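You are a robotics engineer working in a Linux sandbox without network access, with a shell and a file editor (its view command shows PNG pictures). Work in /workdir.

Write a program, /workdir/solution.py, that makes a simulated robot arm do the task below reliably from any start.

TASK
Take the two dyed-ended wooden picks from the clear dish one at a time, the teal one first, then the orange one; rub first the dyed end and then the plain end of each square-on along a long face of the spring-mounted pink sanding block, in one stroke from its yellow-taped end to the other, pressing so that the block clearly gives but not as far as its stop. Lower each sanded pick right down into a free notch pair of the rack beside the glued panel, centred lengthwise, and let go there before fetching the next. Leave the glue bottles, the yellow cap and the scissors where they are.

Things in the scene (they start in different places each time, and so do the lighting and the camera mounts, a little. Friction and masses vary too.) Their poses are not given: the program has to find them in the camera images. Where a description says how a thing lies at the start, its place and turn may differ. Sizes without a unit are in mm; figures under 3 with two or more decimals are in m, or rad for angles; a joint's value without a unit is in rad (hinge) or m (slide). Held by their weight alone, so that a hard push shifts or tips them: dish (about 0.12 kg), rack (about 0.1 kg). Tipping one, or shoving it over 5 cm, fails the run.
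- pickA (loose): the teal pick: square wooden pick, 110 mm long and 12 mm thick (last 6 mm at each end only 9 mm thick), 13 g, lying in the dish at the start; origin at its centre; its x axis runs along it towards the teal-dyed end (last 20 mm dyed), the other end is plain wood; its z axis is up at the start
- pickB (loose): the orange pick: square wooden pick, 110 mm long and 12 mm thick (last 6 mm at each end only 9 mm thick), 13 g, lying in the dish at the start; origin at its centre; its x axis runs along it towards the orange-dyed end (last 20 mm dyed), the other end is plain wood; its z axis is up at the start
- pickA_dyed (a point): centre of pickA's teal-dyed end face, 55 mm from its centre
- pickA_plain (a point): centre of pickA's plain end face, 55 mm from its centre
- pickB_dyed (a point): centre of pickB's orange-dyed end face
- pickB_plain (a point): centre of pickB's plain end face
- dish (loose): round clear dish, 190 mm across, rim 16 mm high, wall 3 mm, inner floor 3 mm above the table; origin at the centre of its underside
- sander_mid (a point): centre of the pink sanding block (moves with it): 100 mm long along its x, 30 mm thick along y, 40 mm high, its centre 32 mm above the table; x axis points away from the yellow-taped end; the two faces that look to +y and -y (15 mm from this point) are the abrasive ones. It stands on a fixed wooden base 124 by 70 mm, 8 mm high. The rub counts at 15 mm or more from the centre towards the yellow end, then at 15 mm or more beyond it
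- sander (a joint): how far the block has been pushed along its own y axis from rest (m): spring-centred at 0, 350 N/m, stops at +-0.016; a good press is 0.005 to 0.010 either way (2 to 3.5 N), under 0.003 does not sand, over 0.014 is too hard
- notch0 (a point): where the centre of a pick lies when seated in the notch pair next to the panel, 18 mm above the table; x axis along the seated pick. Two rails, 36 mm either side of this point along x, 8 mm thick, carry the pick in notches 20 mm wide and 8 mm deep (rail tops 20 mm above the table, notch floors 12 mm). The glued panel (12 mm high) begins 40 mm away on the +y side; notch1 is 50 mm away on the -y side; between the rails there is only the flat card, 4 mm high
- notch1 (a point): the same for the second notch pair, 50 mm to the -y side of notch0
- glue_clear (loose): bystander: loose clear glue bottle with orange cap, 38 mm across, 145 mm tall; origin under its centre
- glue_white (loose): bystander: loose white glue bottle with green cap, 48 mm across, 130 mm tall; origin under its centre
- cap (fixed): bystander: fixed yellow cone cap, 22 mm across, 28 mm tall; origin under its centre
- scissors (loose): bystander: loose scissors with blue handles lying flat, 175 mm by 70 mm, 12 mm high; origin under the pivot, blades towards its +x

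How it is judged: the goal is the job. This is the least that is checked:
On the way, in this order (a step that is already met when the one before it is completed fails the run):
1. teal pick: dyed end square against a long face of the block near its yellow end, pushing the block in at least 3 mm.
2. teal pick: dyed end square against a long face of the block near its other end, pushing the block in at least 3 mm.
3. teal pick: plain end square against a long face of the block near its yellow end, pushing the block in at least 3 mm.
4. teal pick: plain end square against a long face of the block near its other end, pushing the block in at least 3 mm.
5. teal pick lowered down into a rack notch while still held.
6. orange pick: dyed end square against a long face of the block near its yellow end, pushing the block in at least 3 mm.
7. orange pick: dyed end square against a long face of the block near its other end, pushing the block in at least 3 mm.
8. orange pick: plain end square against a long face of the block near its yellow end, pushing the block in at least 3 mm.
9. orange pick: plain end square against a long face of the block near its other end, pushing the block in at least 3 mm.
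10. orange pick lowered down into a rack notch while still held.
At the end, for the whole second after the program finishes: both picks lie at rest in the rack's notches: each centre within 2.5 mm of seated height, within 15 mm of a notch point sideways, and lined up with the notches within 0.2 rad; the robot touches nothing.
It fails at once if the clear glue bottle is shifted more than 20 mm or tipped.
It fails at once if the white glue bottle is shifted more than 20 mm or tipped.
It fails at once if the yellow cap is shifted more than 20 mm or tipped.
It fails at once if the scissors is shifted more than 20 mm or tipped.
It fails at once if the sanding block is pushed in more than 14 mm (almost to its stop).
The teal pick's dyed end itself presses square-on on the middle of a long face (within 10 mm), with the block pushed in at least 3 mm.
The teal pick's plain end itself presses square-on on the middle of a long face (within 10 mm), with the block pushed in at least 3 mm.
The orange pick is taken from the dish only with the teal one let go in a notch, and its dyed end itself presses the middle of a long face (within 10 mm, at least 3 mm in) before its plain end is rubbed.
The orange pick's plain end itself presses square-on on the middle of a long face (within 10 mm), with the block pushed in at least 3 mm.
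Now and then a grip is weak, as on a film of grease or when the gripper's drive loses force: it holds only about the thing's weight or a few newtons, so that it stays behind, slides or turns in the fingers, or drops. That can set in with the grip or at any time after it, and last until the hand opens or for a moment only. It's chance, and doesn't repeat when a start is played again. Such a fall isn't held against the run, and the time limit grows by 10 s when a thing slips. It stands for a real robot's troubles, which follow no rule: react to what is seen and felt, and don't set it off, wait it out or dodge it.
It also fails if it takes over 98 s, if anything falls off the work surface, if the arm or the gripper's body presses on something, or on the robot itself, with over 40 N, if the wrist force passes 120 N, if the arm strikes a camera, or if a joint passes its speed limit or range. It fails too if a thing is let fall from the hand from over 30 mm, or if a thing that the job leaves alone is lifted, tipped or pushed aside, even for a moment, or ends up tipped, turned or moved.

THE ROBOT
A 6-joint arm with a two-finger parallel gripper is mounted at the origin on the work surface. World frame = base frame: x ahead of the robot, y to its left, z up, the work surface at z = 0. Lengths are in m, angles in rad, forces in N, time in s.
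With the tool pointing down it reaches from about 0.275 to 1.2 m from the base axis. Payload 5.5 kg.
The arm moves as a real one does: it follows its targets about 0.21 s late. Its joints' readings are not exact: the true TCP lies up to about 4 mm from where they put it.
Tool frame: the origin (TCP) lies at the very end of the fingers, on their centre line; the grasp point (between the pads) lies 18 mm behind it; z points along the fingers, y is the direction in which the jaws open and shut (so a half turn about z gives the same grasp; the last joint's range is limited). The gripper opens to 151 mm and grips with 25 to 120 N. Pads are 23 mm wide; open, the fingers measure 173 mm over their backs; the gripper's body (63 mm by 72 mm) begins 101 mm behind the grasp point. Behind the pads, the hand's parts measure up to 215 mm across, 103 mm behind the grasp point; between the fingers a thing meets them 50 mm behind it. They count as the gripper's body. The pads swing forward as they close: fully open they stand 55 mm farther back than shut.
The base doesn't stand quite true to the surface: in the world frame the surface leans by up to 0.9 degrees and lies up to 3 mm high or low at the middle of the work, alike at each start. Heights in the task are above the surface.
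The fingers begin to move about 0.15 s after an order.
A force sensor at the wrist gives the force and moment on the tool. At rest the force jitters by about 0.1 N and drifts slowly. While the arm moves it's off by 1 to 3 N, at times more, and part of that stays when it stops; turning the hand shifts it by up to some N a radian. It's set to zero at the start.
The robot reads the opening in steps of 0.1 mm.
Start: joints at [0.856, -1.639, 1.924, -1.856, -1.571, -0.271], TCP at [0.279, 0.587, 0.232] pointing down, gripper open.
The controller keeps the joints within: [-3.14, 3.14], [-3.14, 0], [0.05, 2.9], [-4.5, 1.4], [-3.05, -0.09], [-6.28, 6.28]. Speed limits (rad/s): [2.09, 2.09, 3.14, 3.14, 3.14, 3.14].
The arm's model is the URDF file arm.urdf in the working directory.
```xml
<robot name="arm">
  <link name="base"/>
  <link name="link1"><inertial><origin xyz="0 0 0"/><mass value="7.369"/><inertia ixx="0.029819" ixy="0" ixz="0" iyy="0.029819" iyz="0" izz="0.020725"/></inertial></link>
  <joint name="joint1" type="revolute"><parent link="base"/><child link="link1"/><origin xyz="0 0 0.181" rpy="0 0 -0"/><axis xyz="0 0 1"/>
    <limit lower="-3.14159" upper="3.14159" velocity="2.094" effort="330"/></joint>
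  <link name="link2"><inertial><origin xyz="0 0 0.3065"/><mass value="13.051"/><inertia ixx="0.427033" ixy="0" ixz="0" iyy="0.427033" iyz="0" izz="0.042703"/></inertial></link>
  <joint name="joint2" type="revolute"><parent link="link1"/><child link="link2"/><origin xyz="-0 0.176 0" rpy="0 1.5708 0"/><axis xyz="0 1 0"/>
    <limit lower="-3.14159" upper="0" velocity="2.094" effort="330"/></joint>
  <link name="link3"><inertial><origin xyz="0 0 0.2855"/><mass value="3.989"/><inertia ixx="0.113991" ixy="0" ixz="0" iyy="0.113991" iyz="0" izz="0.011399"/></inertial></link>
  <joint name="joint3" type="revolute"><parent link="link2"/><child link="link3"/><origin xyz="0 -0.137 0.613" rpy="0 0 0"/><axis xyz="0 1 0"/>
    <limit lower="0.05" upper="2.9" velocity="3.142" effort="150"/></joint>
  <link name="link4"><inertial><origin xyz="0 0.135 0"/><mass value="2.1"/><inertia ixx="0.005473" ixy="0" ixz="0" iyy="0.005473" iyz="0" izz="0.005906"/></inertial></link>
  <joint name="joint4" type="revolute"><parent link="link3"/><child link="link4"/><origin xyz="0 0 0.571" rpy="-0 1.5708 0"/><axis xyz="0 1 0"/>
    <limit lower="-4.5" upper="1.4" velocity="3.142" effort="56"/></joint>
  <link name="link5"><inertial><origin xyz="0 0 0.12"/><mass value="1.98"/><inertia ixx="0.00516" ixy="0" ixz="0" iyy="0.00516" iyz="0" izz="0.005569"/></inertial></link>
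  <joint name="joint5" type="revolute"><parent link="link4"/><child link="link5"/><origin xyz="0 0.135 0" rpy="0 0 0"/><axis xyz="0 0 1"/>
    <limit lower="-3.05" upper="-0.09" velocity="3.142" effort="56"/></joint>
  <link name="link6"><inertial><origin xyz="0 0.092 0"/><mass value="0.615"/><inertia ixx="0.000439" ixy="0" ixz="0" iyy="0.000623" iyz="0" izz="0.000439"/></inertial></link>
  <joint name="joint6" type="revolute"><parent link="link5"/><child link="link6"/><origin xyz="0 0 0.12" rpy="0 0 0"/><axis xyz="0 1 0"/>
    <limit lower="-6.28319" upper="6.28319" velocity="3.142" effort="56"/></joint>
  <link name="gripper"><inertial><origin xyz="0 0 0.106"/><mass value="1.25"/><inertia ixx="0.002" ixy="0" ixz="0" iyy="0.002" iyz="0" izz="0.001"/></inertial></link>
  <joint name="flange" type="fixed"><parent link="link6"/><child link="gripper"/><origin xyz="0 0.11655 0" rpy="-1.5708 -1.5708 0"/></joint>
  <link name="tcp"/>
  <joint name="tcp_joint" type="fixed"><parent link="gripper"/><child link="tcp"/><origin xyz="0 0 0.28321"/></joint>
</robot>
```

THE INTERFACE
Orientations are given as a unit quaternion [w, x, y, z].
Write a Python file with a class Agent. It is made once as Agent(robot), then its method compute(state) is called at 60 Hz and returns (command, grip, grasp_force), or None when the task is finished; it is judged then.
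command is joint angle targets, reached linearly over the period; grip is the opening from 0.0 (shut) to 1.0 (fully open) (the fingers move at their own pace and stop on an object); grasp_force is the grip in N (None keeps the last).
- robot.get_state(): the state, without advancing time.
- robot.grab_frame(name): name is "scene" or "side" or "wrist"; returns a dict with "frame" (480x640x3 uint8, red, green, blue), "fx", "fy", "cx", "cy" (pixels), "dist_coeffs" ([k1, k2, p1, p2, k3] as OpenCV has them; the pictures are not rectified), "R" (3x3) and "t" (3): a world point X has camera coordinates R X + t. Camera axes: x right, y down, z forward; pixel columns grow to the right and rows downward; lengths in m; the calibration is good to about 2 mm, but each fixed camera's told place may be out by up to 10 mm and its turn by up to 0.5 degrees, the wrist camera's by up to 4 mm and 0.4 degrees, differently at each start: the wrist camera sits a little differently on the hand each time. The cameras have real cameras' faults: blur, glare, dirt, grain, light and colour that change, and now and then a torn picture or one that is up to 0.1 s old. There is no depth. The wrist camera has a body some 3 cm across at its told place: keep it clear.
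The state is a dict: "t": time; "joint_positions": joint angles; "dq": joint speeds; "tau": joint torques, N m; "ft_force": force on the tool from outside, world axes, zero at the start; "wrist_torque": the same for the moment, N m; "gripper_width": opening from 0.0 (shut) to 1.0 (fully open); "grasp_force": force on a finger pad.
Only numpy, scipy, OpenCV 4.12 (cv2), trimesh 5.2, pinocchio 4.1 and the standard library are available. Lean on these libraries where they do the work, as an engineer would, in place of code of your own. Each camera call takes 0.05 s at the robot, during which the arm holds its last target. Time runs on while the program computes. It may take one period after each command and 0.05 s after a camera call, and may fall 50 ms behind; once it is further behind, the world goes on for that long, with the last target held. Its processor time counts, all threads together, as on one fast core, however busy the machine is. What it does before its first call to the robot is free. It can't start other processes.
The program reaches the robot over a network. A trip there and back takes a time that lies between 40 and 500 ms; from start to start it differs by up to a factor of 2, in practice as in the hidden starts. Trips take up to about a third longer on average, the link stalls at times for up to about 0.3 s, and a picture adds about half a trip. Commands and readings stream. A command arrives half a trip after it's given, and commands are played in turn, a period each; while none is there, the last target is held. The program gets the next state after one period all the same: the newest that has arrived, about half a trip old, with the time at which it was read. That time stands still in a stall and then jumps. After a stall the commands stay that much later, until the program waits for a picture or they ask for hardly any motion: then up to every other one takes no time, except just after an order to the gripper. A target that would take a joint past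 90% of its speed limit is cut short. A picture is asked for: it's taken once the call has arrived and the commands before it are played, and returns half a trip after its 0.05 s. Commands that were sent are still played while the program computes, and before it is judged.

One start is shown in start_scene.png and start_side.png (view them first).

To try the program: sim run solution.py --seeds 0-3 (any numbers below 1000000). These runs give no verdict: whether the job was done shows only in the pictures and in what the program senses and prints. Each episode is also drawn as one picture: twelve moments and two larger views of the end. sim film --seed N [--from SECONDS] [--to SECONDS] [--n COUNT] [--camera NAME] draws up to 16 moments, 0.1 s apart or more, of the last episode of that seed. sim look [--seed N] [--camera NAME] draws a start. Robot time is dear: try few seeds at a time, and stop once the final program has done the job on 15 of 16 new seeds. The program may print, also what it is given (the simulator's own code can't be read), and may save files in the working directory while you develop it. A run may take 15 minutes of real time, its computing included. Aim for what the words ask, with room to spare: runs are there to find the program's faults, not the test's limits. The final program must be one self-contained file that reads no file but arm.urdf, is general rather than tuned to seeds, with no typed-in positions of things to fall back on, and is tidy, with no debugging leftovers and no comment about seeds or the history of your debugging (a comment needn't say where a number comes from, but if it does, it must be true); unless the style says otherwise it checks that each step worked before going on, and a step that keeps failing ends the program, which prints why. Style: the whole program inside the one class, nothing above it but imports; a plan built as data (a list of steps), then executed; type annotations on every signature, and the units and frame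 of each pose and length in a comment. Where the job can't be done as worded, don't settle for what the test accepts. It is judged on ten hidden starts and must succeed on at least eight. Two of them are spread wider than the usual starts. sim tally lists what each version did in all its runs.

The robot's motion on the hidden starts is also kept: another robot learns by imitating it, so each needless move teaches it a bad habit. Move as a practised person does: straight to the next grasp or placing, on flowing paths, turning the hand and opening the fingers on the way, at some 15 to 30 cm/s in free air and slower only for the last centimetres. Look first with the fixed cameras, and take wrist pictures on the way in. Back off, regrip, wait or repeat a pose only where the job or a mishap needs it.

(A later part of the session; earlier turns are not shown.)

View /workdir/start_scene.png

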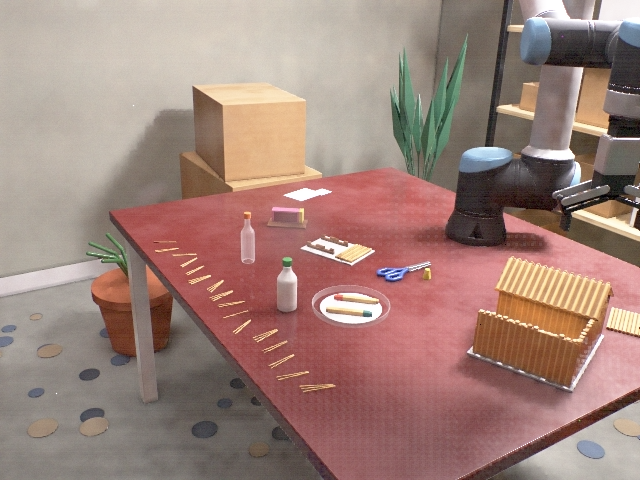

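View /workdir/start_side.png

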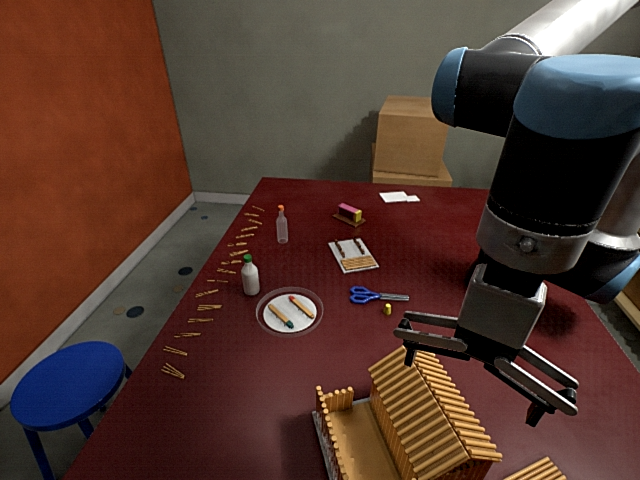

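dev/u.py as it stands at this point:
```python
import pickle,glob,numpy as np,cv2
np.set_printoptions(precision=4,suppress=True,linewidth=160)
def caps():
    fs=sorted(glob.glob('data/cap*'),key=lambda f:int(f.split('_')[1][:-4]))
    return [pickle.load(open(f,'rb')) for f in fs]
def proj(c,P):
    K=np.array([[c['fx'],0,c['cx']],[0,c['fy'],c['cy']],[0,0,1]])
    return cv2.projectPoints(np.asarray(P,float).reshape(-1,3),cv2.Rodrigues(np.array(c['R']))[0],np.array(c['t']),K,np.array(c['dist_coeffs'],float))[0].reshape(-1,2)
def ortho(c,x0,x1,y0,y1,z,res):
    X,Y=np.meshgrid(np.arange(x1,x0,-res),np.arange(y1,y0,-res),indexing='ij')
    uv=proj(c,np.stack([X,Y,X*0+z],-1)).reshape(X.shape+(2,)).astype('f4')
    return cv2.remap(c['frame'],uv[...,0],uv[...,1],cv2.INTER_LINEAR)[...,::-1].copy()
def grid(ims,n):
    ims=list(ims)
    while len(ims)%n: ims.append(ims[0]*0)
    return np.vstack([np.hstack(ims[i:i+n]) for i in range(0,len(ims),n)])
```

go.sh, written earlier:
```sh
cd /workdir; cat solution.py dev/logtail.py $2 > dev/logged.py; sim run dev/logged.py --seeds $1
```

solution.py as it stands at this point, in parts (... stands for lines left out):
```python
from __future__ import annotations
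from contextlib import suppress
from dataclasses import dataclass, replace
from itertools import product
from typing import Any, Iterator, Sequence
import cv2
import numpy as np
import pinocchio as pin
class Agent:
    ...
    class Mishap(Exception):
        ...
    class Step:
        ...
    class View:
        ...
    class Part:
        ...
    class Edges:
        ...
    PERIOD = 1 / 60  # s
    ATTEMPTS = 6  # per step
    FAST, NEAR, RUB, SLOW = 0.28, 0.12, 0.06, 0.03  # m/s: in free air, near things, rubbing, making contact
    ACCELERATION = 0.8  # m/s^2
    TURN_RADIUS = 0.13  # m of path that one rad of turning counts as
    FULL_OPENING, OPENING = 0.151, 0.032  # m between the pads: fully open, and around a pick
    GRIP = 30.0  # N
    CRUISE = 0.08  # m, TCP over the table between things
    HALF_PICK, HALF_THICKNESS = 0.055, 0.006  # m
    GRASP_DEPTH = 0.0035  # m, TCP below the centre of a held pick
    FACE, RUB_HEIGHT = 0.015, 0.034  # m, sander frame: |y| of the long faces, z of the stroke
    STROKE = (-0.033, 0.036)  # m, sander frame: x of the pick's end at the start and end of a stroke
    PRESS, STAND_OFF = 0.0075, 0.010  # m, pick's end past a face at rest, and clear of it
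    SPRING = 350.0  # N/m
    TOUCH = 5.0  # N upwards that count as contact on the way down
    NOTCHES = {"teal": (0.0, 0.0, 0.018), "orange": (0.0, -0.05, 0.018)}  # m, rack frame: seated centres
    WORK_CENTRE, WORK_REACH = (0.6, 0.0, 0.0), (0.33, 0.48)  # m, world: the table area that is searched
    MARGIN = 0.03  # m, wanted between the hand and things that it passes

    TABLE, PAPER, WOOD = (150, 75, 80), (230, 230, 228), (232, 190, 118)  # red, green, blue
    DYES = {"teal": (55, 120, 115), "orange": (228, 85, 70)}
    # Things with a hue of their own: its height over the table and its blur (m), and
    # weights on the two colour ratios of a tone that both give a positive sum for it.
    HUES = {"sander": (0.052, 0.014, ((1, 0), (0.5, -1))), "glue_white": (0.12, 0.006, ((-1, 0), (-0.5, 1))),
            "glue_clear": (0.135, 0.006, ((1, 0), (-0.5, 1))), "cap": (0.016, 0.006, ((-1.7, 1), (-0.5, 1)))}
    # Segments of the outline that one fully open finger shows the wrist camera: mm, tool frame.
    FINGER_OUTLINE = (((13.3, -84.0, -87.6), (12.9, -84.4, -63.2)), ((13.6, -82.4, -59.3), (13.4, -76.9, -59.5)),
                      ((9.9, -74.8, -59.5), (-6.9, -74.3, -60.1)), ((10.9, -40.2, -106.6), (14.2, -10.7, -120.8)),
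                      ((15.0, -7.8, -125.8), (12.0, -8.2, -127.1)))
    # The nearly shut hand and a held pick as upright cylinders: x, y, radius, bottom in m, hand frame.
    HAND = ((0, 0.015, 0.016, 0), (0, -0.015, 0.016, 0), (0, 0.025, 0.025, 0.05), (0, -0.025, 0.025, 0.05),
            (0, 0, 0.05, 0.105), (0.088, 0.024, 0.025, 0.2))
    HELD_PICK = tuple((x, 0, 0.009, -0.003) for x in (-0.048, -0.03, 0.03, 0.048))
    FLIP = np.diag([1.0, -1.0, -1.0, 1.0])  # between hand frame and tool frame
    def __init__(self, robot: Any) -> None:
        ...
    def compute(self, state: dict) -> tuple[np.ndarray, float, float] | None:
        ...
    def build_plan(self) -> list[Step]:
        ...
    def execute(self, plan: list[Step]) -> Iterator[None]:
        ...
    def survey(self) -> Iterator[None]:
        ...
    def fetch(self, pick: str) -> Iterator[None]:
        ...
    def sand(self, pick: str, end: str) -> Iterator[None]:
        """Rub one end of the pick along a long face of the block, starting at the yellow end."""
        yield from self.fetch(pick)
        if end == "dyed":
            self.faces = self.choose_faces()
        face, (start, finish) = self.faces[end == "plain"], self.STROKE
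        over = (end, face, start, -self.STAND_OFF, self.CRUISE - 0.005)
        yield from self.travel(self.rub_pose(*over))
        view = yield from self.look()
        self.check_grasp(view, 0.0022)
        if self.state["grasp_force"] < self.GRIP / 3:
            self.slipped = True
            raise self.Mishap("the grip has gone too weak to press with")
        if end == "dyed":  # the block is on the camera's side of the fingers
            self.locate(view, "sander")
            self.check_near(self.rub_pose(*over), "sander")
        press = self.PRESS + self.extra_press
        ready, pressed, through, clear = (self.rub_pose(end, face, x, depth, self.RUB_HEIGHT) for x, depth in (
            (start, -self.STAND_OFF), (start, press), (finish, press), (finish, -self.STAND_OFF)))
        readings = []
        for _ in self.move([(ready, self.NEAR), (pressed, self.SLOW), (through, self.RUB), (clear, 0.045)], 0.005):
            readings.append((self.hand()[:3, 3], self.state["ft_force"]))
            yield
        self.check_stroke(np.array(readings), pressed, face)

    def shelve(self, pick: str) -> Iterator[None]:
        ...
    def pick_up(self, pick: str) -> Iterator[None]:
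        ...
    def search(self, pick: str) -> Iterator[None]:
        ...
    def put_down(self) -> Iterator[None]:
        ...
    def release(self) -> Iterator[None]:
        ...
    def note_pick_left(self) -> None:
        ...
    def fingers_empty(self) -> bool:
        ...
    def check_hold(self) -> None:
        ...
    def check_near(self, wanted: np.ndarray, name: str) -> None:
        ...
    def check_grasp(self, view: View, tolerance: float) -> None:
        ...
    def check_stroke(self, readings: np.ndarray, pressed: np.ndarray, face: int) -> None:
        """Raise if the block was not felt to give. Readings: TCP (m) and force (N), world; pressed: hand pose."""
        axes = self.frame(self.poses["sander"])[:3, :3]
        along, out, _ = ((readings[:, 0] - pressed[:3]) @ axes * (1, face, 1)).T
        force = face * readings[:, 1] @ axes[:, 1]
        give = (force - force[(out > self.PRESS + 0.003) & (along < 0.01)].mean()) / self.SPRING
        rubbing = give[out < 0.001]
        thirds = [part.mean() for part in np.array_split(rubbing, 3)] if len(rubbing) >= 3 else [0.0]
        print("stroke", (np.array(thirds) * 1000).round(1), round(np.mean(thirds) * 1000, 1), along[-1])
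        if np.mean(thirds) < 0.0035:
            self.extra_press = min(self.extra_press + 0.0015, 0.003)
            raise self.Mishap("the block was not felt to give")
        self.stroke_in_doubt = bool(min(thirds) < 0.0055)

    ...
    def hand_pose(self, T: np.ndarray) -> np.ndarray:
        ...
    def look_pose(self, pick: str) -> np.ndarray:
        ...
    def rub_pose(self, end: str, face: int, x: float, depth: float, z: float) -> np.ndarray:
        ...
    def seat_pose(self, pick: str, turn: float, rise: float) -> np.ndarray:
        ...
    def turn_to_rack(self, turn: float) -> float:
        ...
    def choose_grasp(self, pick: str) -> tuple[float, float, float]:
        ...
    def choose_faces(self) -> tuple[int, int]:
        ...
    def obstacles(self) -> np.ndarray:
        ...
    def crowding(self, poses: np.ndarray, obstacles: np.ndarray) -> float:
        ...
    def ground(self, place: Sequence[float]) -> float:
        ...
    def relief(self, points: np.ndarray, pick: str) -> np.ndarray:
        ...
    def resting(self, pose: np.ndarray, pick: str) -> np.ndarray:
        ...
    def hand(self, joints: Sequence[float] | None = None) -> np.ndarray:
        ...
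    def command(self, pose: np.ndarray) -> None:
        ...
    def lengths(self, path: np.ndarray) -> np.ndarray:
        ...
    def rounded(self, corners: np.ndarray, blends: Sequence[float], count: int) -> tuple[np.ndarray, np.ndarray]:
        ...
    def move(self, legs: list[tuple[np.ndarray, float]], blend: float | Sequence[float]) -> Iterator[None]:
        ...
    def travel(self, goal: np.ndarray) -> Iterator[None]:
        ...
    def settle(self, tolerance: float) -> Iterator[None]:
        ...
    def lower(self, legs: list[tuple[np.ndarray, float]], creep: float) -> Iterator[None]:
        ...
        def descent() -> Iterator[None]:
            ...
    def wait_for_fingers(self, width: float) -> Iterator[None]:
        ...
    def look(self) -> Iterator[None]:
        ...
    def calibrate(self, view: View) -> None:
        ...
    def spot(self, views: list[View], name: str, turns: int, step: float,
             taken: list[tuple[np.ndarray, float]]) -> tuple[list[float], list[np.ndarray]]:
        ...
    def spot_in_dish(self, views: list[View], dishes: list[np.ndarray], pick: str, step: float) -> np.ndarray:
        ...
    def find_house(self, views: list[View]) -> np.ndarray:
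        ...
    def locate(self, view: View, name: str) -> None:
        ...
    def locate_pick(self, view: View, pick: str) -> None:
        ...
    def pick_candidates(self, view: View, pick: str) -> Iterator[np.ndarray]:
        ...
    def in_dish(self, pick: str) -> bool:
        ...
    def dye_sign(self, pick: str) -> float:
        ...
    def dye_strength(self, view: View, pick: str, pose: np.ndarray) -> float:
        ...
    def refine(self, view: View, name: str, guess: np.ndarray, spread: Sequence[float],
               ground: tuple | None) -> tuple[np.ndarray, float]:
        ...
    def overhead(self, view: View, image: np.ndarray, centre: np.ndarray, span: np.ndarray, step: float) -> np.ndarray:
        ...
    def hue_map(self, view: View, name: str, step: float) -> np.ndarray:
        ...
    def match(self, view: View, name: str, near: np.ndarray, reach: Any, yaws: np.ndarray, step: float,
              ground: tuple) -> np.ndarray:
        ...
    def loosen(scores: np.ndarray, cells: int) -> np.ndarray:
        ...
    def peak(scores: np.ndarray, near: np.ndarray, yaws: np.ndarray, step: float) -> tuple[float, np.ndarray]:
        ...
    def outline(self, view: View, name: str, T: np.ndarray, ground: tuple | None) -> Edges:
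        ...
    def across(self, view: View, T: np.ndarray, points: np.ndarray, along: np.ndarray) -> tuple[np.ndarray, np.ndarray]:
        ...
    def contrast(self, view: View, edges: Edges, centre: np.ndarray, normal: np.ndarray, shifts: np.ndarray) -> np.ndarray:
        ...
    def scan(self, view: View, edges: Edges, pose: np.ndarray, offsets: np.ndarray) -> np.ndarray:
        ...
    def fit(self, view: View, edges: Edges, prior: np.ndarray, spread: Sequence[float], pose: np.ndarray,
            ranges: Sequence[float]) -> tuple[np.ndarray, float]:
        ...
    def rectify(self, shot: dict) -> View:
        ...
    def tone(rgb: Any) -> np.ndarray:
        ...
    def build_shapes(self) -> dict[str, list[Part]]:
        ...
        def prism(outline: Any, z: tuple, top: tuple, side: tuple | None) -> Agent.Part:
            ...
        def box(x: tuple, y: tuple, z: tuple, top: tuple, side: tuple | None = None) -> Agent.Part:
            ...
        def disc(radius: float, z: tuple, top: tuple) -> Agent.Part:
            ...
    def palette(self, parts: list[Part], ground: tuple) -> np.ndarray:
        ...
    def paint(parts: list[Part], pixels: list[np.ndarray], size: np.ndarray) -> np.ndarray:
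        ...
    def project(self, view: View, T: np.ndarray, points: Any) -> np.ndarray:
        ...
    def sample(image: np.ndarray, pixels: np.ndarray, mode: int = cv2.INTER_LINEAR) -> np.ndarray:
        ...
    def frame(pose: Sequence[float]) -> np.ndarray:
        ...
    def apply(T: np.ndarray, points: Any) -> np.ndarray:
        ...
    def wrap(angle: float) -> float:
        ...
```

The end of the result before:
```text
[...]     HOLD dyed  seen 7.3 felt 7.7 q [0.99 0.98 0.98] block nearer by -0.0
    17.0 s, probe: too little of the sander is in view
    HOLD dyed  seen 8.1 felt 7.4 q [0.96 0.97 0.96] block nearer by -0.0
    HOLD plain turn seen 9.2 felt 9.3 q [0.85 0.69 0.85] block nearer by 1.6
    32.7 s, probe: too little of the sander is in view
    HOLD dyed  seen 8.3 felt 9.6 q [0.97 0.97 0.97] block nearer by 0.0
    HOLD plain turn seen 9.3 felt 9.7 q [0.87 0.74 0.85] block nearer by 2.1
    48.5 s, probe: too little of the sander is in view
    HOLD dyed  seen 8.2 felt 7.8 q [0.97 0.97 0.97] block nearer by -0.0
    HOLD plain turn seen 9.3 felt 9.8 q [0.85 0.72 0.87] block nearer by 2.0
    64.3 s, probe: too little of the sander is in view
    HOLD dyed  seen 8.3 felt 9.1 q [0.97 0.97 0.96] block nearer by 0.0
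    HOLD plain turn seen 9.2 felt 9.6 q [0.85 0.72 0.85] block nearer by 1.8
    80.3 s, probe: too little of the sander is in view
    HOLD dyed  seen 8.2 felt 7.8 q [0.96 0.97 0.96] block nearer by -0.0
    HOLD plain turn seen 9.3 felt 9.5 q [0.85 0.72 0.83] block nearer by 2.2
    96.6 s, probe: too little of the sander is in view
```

```bash
cd /workdir; python - <<'E'
s=open('solution.py').read()
def R(a,b):
    global s
    assert s.count(a)==1,a
    s=s.replace(a,b)
R("""    PRESS, STAND_OFF = 0.0075, 0.010  # m, pick's end past a face at rest, and clear of it
""","""    PRESS, STAND_OFF = 0.0073, 0.010  # m, pick's end past a face at rest, and clear of it
    TRIM_ACROSS, TRIM_TURNED = 0.002, -0.0005  # m, measured: evens out the plain end's press on the other, the same face
""")
R("""        press = self.PRESS + self.extra_press
""","""        press = self.PRESS + self.extra_press
        if end == "plain":
            press += self.TRIM_TURNED if face == self.faces[0] else self.TRIM_ACROSS
""")
R("self.check_stroke(np.array(readings), pressed, face)","self.check_stroke(np.array(readings), pressed, face)")
R("(out > self.PRESS + 0.003)","(out > self.PRESS + 0.004)")
open('solution.py','w').write(s)
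E
cat > dev/t8.py <<'E'
from u import *
import sys; sys.path.insert(0,'.')
from solution import Agent
A=Agent(None); C=caps(); out=[]
for i in (15,16,25,12):
    V=[A.rectify(C[i][n]) for n in ('scene','side')]
    for v,n in zip(V,('scene','side')):
        h=A.hue_map(v,'glue_clear',.004)[0]
        im=A.overhead(v,C[i][n]['frame'],np.array([.6,0,.135]),np.int32(np.ceil(np.array(A.WORK_REACH)/.004)),.004)[...,::-1]
        out+= [im,cv2.cvtColor(np.uint8(np.sqrt(h)*255),cv2.COLOR_GRAY2BGR)]
cv2.imwrite('m.png',cv2.resize(grid(out,8),None,fx=1.4,fy=1.4))
E
python dev/t8.py
```

View /workdir/m.png

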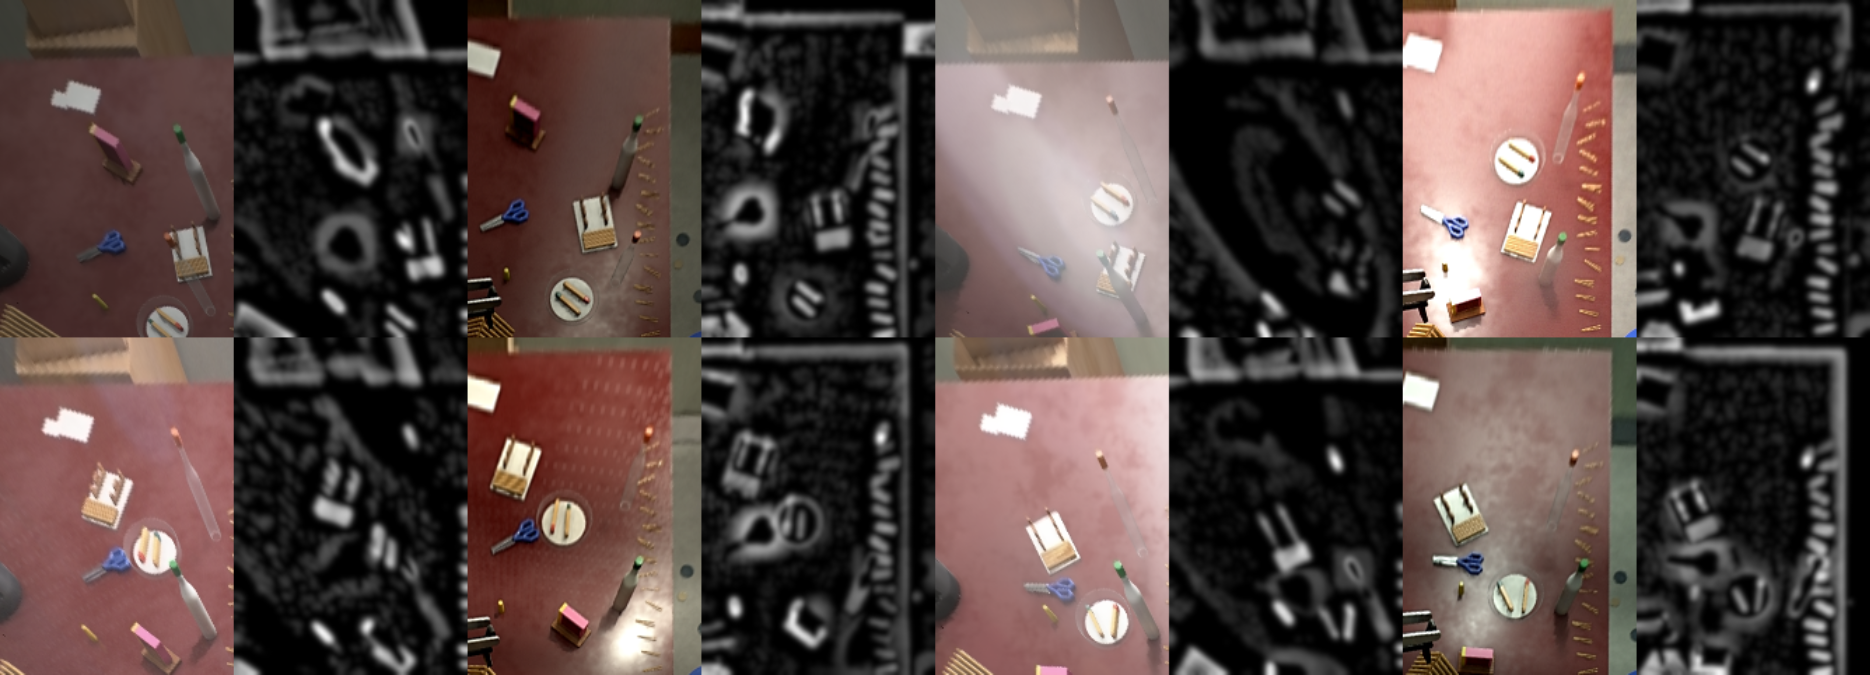

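```bash
cd /workdir; cat > dev/t8.py <<'E'
from u import *
import sys; sys.path.insert(0,'.')
from solution import Agent
C=caps(); VV=[[Agent(None).rectify(o[n]) for n in ('scene','side')] for o in C]
for tests in [((1,0),(-.5,1)),((2,-1),(-.5,1)),((2.6,-1.2),(-.5,1)),((2,-1),(-.3,1))]:
  for col in [(160,95,100),(175,125,130)]:
    A=Agent(None); A.HUES=dict(A.HUES,glue_clear=(.135,.006,tests))
    for p in A.shapes['glue_clear'][:2]: p.top=p.side=A.tone(col)
    bad=[]
    for i,V in enumerate(VV):
        s,p=A.spot(V,'glue_clear',1,.004,[])
        if not (.7<p[1][0]<.86 and abs(p[1][1])<.3): bad.append(i)
    print(tests,col,bad)
E
OMP_NUM_THREADS=1 python dev/t8.py
```

```text
((1, 0), (-0.5, 1)) (160, 95, 100) [15, 16, 25, 30, 32, 34]
((1, 0), (-0.5, 1)) (175, 125, 130) [15, 16, 30, 32, 34]
((2, -1), (-0.5, 1)) (160, 95, 100) [30, 32, 34]
((2, -1), (-0.5, 1)) (175, 125, 130) [30, 32, 34]
((2.6, -1.2), (-0.5, 1)) (160, 95, 100) [30, 32, 34]
((2.6, -1.2), (-0.5, 1)) (175, 125, 130) [30, 32, 34]
((2, -1), (-0.3, 1)) (160, 95, 100) [3, 30, 34]
((2, -1), (-0.3, 1)) (175, 125, 130) [30, 34]
```

```bash
cd /workdir; sed -i 's/"glue_clear": (0.135, 0.006, ((1, 0), (-0.5, 1)))/"glue_clear": (0.135, 0.006, ((2, -1), (-0.5, 1)))/; s/(160, 95, 100)/(175, 125, 130)/' solution.py
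cat > dev/inj.py <<'E'
_B=Agent
class Agent(_B):
    """Fault injection: loosen the fingers behind the program's back."""
    PLAN={}
    def compute(s,st):
        r=super().compute(st)
        if r is None: return r
        if not hasattr(s,'todo'): s.todo=list(FAULTS); s.on=None; s.t0={}
        key=getattr(s,'key',None)
        if s.on is None and s.todo and s.held and key==s.todo[0][0] and st['t']-s.kt>s.todo[0][1]:
            s.on=s.todo.pop(0); s.ont=st['t']; print('INJECT',s.on,round(st['t'],1))
        if s.on:
            if s.opening>0 or st['t']-s.ont>s.on[3]: s.on=None
            else: r=(r[0],s.on[2]/151,r[2])
        return r
    def look(s):
        v=yield from super().look(); s.key=s.step+' looked'; s.kt=s.state['t']; return v
    def sand(s,p,e):
        yield from s.fetch(p); s.step=s.key=f'{p} {e}'; s.kt=s.state['t']; yield from super().sand(p,e)
    def shelve(s,p):
        yield from s.fetch(p); s.step=s.key=f'{p} shelve'; s.kt=s.state['t']; yield from super().shelve(p)
    def pick_up(s,p):
        s.step=s.key='pick'; yield from super().pick_up(p)
E
cat > dev/inj.sh <<'E'
cd /workdir; (cat dev/inj.py; echo "FAULTS=$2") > dev/inj_now.py; bash dev/go.sh $1 dev/inj_now.py | grep -v -e drawn -e printed | cut -c1-130
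E
bash dev/inj.sh 8-9 "[('teal dyed looked',1.5,14,.3),('orange dyed',1.0,14,.3)]"
```

```text
seed 8: ran (62.73 s, 1.52 s of it while the program computed)
  peaks (forces smoothed over 0.04 s; joint_speed as a share of its limit): {'wrist_N': 12.53, 'joint_speed': 0.44}
    dish [482.7 284.2   1.2  -1.6  -0.8   0.3] 1.0
    teal [ 512.1  294.    10.1 1735.8   -0.1    0.1] 0.98 0.3287321925163269
    grasp [ 0.3 -0.   3.5  0.1  3.8  0.1] 0.5 1.0 0.33 8.567347480106102
    sander [ 573.8 -323.6   -0.2 5894.7   -5.7    4.4] 0.96
    INJECT ('teal dyed looked', 1.5, 14, 0.3) 11.2
    12.3 s, sand teal dyed: the pick is not in the fingers
    teal [ 552.9 -386.1   32.6 1164.3 -487.4    0. ] 0.36 0.007478594779968262
    teal [ 532.  -397.4    9.8 1218.4  -79.8    0.1] 1.0 0.16441743075847626
    grasp [  0.    0.3   3.5   0.2 -28.    0. ] 0.0 1.0 0.36 9.312334217506633
    sander [ 573.7 -323.5   -0.3 5894.9   -5.4    4.7] 0.95
    stroke [7.4 7.6 6.4] 7.1 0.06469098493417855
    grasp [  0.1   0.4   3.5  -0.1 -24.4   0. ] 0.0 1.0 0.38 9.312334217506633
    stroke [8.  7.2 7.6] 7.6 0.06781760539199617
    grasp [-0.1  0.2  3.5 -0.2 -3.3 -0. ] 0.0 0.71 0.41 9.312334217506633
    rack [ 465.5   15.8    0.8 6131.6    0.6    0.4] 0.92
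    teal [ 466.2   16.1   18.8 -156.    -0.3    0. ] 0.95 0.3667503297328949
    seat 0.0006337963913974343 0.0003763276542803895 -0.004351541540963326
    dish [483.2 283.2   1.6  -4.8   0.    0.1] 1.0
    orange [ 452.   267.7   10.6 5202.9   -0.     0.1] 0.88 0.4824506640434265
    INJECT ('orange dyed', 1.0, 14, 0.3) 34.4
    35.2 s, sand orange dyed: the pick is not in the fingers
    orange [  502.5    51.5    24.3 -1491.2  -168.3     0. ] 0.31 -0.41186344623565674
    orange [ 547.5  117.9    7.1 5635.1   -0.1   -0. ] 0.84 0.5338121652603149
    36.5 s, sand orange dyed: the orange pick lies otherwise than expected
    orange [ 547.3  117.9    7.1 5637.4   -0.1   -0.1] 0.93 0.5144436955451965
    orange [ 563.   132.8    7.2 -647.5   -0.    -0.1] 0.93 0.5237367749214172
    grasp [ 0.   0.3  3.5 -0.2 -4.9 -0.1] 0.0 0.87 0.43 9.436498673740054
    sander [ 572.9 -324.9   -0.2 5893.6   -2.3    0.1] 0.98
    stroke [8.4 8.2 9.3] 8.6 0.06708828458412464
    grasp [-0.   0.2  3.5 -0.2  0.2 -0.1] 0.0 0.87 0.41 9.436498673740054
    stroke [7.5 6.6 5.9] 6.7 0.06780321722632372
    grasp [-0.2  0.6  3.5  0.   8.4  0.1] 0.0 0.92 0.43 9.436498673740054
    rack [ 464.4   15.8    1.4 6128.7   -0.2    1.2] 0.9
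    orange [ 456.5  -33.9   19.4 2983.9   -0.1    0. ] 0.99 0.47781890630722046
    seat -0.00016993214440197413 -0.00032074108433753634 0.003205635880300406
    61.2 s: both picks are sanded and lie in the rack.
    log data/run4898.pkl
seed 9: ran (51.28 s, 1.53 s of it while the program computed)
  peaks (forces smoothed over 0.04 s; joint_speed as a share of its limit): {'wrist_N': 11.98, 'joint_speed': 0.59}
    dish [451.2 182.5   1.1 -10.8  -0.5  -0.2] 1.0
    teal [433.2 209.9  10.1 769.5  -0.    0. ] 0.98 0.37436267733573914
    grasp [ -0.2   0.5   3.5   0.2 -27.6   0.1] 0.0 0.96 0.34 9.312334217506633
    sander [ 605.  -127.1    1.  5598.5   -1.3    5.7] 0.85
    INJECT ('teal dyed looked', 1.5, 14, 0.3) 9.6
    10.4 s, sand teal dyed: the pick is not in the fingers
    teal [ 571.3 -181.    12.   806.   -99.7    0. ] 0.61 -0.020811617374420166
    teal [ 545.5 -187.    10.9  875.6  -79.8    0. ] 1.0 0.3751065135002136
    grasp [ -0.    0.4   3.5   0.2 -44.9   0. ] -0.5 1.0 0.34 9.312334217506633
    sander [ 605.3 -126.9    0.9 5601.6   -2.1    8.8] 0.93
    stroke [6.1 8.  8.4] 7.5 0.06710579489756893
    grasp [ -0.3   0.5   3.5  -0.3 -24.4   0. ] -0.5 1.0 0.33 9.312334217506633
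    stroke [7.1 6.2 5.6] 6.3 0.06600930364457683
    grasp [-0.9  0.4  3.5 -0.2 12.   0.1] -0.5 0.78 0.36 9.312334217506633
    rack [ 429.9 -263.2    0.2  208.3   -0.5    0.4] 0.88
    teal [ 430.7 -262.9   18.1  208.2   -0.2    0. ] 0.98 0.400021493434906
    seat 0.000877444062267585 0.00018492399460745546 -0.00010363031446853527
    dish [448.6 181.4   1.3   3.2   0.2   0.3] 0.99
    orange [ 474.   158.2   10.3 3614.4   -0.1    0. ] 0.89 0.365246057510376
    INJECT ('orange dyed', 1.0, 14, 0.3) 32.8
    33.5 s, sand orange dyed: the pick is not in the fingers
    orange [  605.2   -15.7     6.9 -2255.5    -0.      0. ] 0.27 -0.017950117588043213
    orange [ 612.8   -2.6    6.9 3853.1   -0.2   -0. ] 0.95 0.4855967164039612
    grasp [  0.4   0.1   3.5  -0.3 -52.8  -0.2] 0.0 0.93 0.43 9.436498673740054
    sander [ 602.8 -129.2    0.5 5604.    -1.7   -1.1] 0.97
    stroke [7.1 7.6 7. ] 7.3 0.06739128590157577
    grasp [  0.1   0.2   3.5  -0.2 -34.7  -0.1] 0.0 0.98 0.43 9.436498673740054
    stroke [7.5 8.  8. ] 7.8 0.06785223413896792
    grasp [ -0.3   0.2   3.5  -0.1 -10.1   0. ] 0.0 0.81 0.43 9.436498673740054
    rack [ 427.7 -263.8    0.3  205.5    1.6    2.2] 0.94
    orange [  437.8  -313.4    18.2 -2934.7    -0.2     0. ] 1.0 0.49408793449401855
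    seat -0.0002580880057474477 -0.0006371580113494896 -0.0014335051161889292
    49.7 s: both picks are sanded and lie in the rack.
    log data/run4899.pkl
2 run
```

```bash
cd /workdir; cat > dev/inj.sh <<'E'
cd /workdir; (cat solution.py dev/logtail.py dev/inj.py; echo "FAULTS=$2") > dev/inj_$1.py; sim run dev/inj_$1.py --seeds $1 | grep -v -e drawn -e printed -e '^    dish' -e '^    rack' -e '^    sander'| cut -c1-130; rm dev/inj_$1.py
E
bash dev/inj.sh 10 "[('teal dyed looked',.5,11.85,99),('orange plain looked',1.5,11.85,.5)]"; bash dev/inj.sh 11 "[('teal plain',.55,14,.3),('orange shelve looked',.1,14,.3)]"
```

```text
seed 10: ran (51.25 s, 1.13 s of it while the program computed)
  peaks (forces smoothed over 0.04 s; joint_speed as a share of its limit): {'wrist_N': 10.84, 'joint_speed': 0.51}
    teal [ 456.6  -27.     9.4 4022.7   -0.1    0. ] 0.92 0.42923831939697266
    grasp [ 0.   0.3  3.5 -0.1 -7.8 -0.2] 0.0 1.0 0.41 9.312334217506633
    INJECT ('teal dyed looked', 0.5, 11.85, 99) 10.2
    stroke [8.9 8.5 7.7] 8.4 0.0669459403305236
    grasp [  0.2   0.3   3.5  -0.2 -23.2  -0.2] 0.0 0.98 0.41 11.919787798408489
    14.2 s, sand teal plain: the grip has gone too weak to press with
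    teal [  441.3   215.      6.7 -1826.5     0.2    -0.1] 0.95 0.4034968614578247
    grasp [  0.4   0.2   3.5   0.1 -47.   -0.1] 0.0 1.0 0.41 9.436498673740054
    stroke [7.3 8.7 7.6] 7.9 0.06755033093086592
    grasp [-0.7  0.5  3.5  0.1 12.5  0. ] 0.0 0.8 0.51 9.436498673740054
    teal [  530.1  -297.1    18.1 -2728.4    -0.2     0. ] 0.92 0.5544046759605408
    seat -0.00018596892068573068 -0.0009891496221405838 -0.0003733490058095498
    orange [ 512.9  -58.2    9.4 4027.5    0.     0. ] 0.84 0.5443370342254639
    grasp [-1.2  0.3  3.5 -0.1 -6.9 -0.1] -1.0 0.69 0.42 9.312334217506633
    stroke [7.9 8.  7. ] 7.6 0.06720530337213838
    grasp [ -0.9   0.2   3.5  -0.  -22.4  -0.1] -1.0 0.76 0.43 9.312334217506633
    INJECT ('orange plain looked', 1.5, 11.85, 0.5) 42.9
    stroke [6.2 7.8 7.4] 7.1 0.06765155708159687
    grasp [ -0.7   0.2   3.5   0.2 -40.5   0. ] -1.0 0.76 0.49 9.18816976127321
    orange [  551.2  -342.5    17.9 -2725.2    -0.3     0. ] 0.89 0.5560934543609619
    seat 0.0006882010970328256 -0.0010167162876783958 -0.004122871489588882
    49.7 s: both picks are sanded and lie in the rack.
    log data/run8901.pkl
1 run
seed 11: ran (63.79 s, 1.38 s of it while the program computed)
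  peaks (forces smoothed over 0.04 s; joint_speed as a share of its limit): {'wrist_N': 97.61, 'joint_speed': 0.65}
    teal [ 609.8  228.3   11.7 3504.2   -0.1    0.1] 0.96 0.5121539831161499
    grasp [-0.3  0.5  3.5  0.1 -1.9  0.1] 0.0 1.0 0.38 9.312334217506633
    stroke [8.1 6.7 7.8] 7.6 0.06746367301632857
    INJECT ('teal plain', 0.55, 14, 0.3) 13.2
    14.0 s, sand teal plain: the pick is not in the fingers
    teal [ 495.2 -247.3   41.7 1566.6  540.5   -0. ] 0.21 -0.006384372711181641
    teal [ 509.9 -368.4    6.2 2960.9   -0.1   -0. ] 0.69 0.46996086835861206
    15.1 s, sand teal plain: the teal pick lies otherwise than expected
    teal [ 509.1 -369.     6.2 2949.3   -0.2   -0. ] 0.94 0.4906068742275238
    grasp [ 1.1 -0.1  3.5  0.2 11.2  0.1] 1.5 0.98 0.39 8.194854111405837
    stroke [8.2 9.1 9. ] 8.8 0.06704295727093276
    grasp [ 1.2  0.   3.5  0.3 10.9  0.1] 1.5 0.87 0.41 8.194854111405837
    26.3 s, shelve teal: the pick stopped short of the notch floors
    teal [ 617.9    4.9    7.2 2696.    -0.2   -0. ] 0.97 0.5277820229530334
    grasp [-0.2  0.6  3.5 -0.1 -2.2  0.1] 0.0 0.93 0.41 9.436498673740054
    teal [ 495.2 -114.2   18.9 2698.1   -0.3    0. ] 0.99 0.4420357942581177
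    seat -2.0267705661602964e-05 -5.255344390879546e-05 4.803250927673854e-05
    orange [596.7 281.   11.1 516.7  -0.1   0.1] 0.98 0.5373569130897522
    grasp [-1.4  0.4  3.5 -0.3 -8.6 -0.1] -1.5 0.78 0.44 9.312334217506633
    stroke [7.4 8.1 7.3] 7.6 0.06612282986498753
    grasp [-1.2  0.1  3.5 -0.6 -8.2 -0.1] -1.0 0.87 0.46 9.312334217506633
    stroke [3.6 5.3 5.3] 4.7 0.06730804893884189
    grasp [ -1.3   0.3   3.5   0.2 -14.4   0.1] -1.5 0.98 0.43 9.312334217506633
    INJECT ('orange shelve looked', 0.1, 14, 0.3) 54.9
    55.7 s, shelve orange: the pick is not in the fingers
    orange [ 475.1 -164.6   17.9 -440.4   -0.1    0. ] 0.9 0.5340120196342468
    grasp [  0.    0.4   3.5   0.1 -17.    0.1] 0.0 0.96 0.44 9.436498673740054
    orange [ 474.9 -160.    18.  -439.3   -0.2    0. ] 0.98 0.5257284641265869
    seat 4.861945795936462e-05 2.9022489113593453e-05 0.0007141223537057312
    62.3 s: both picks are sanded and lie in the rack.
    log data/run10709.pkl
1 run
```

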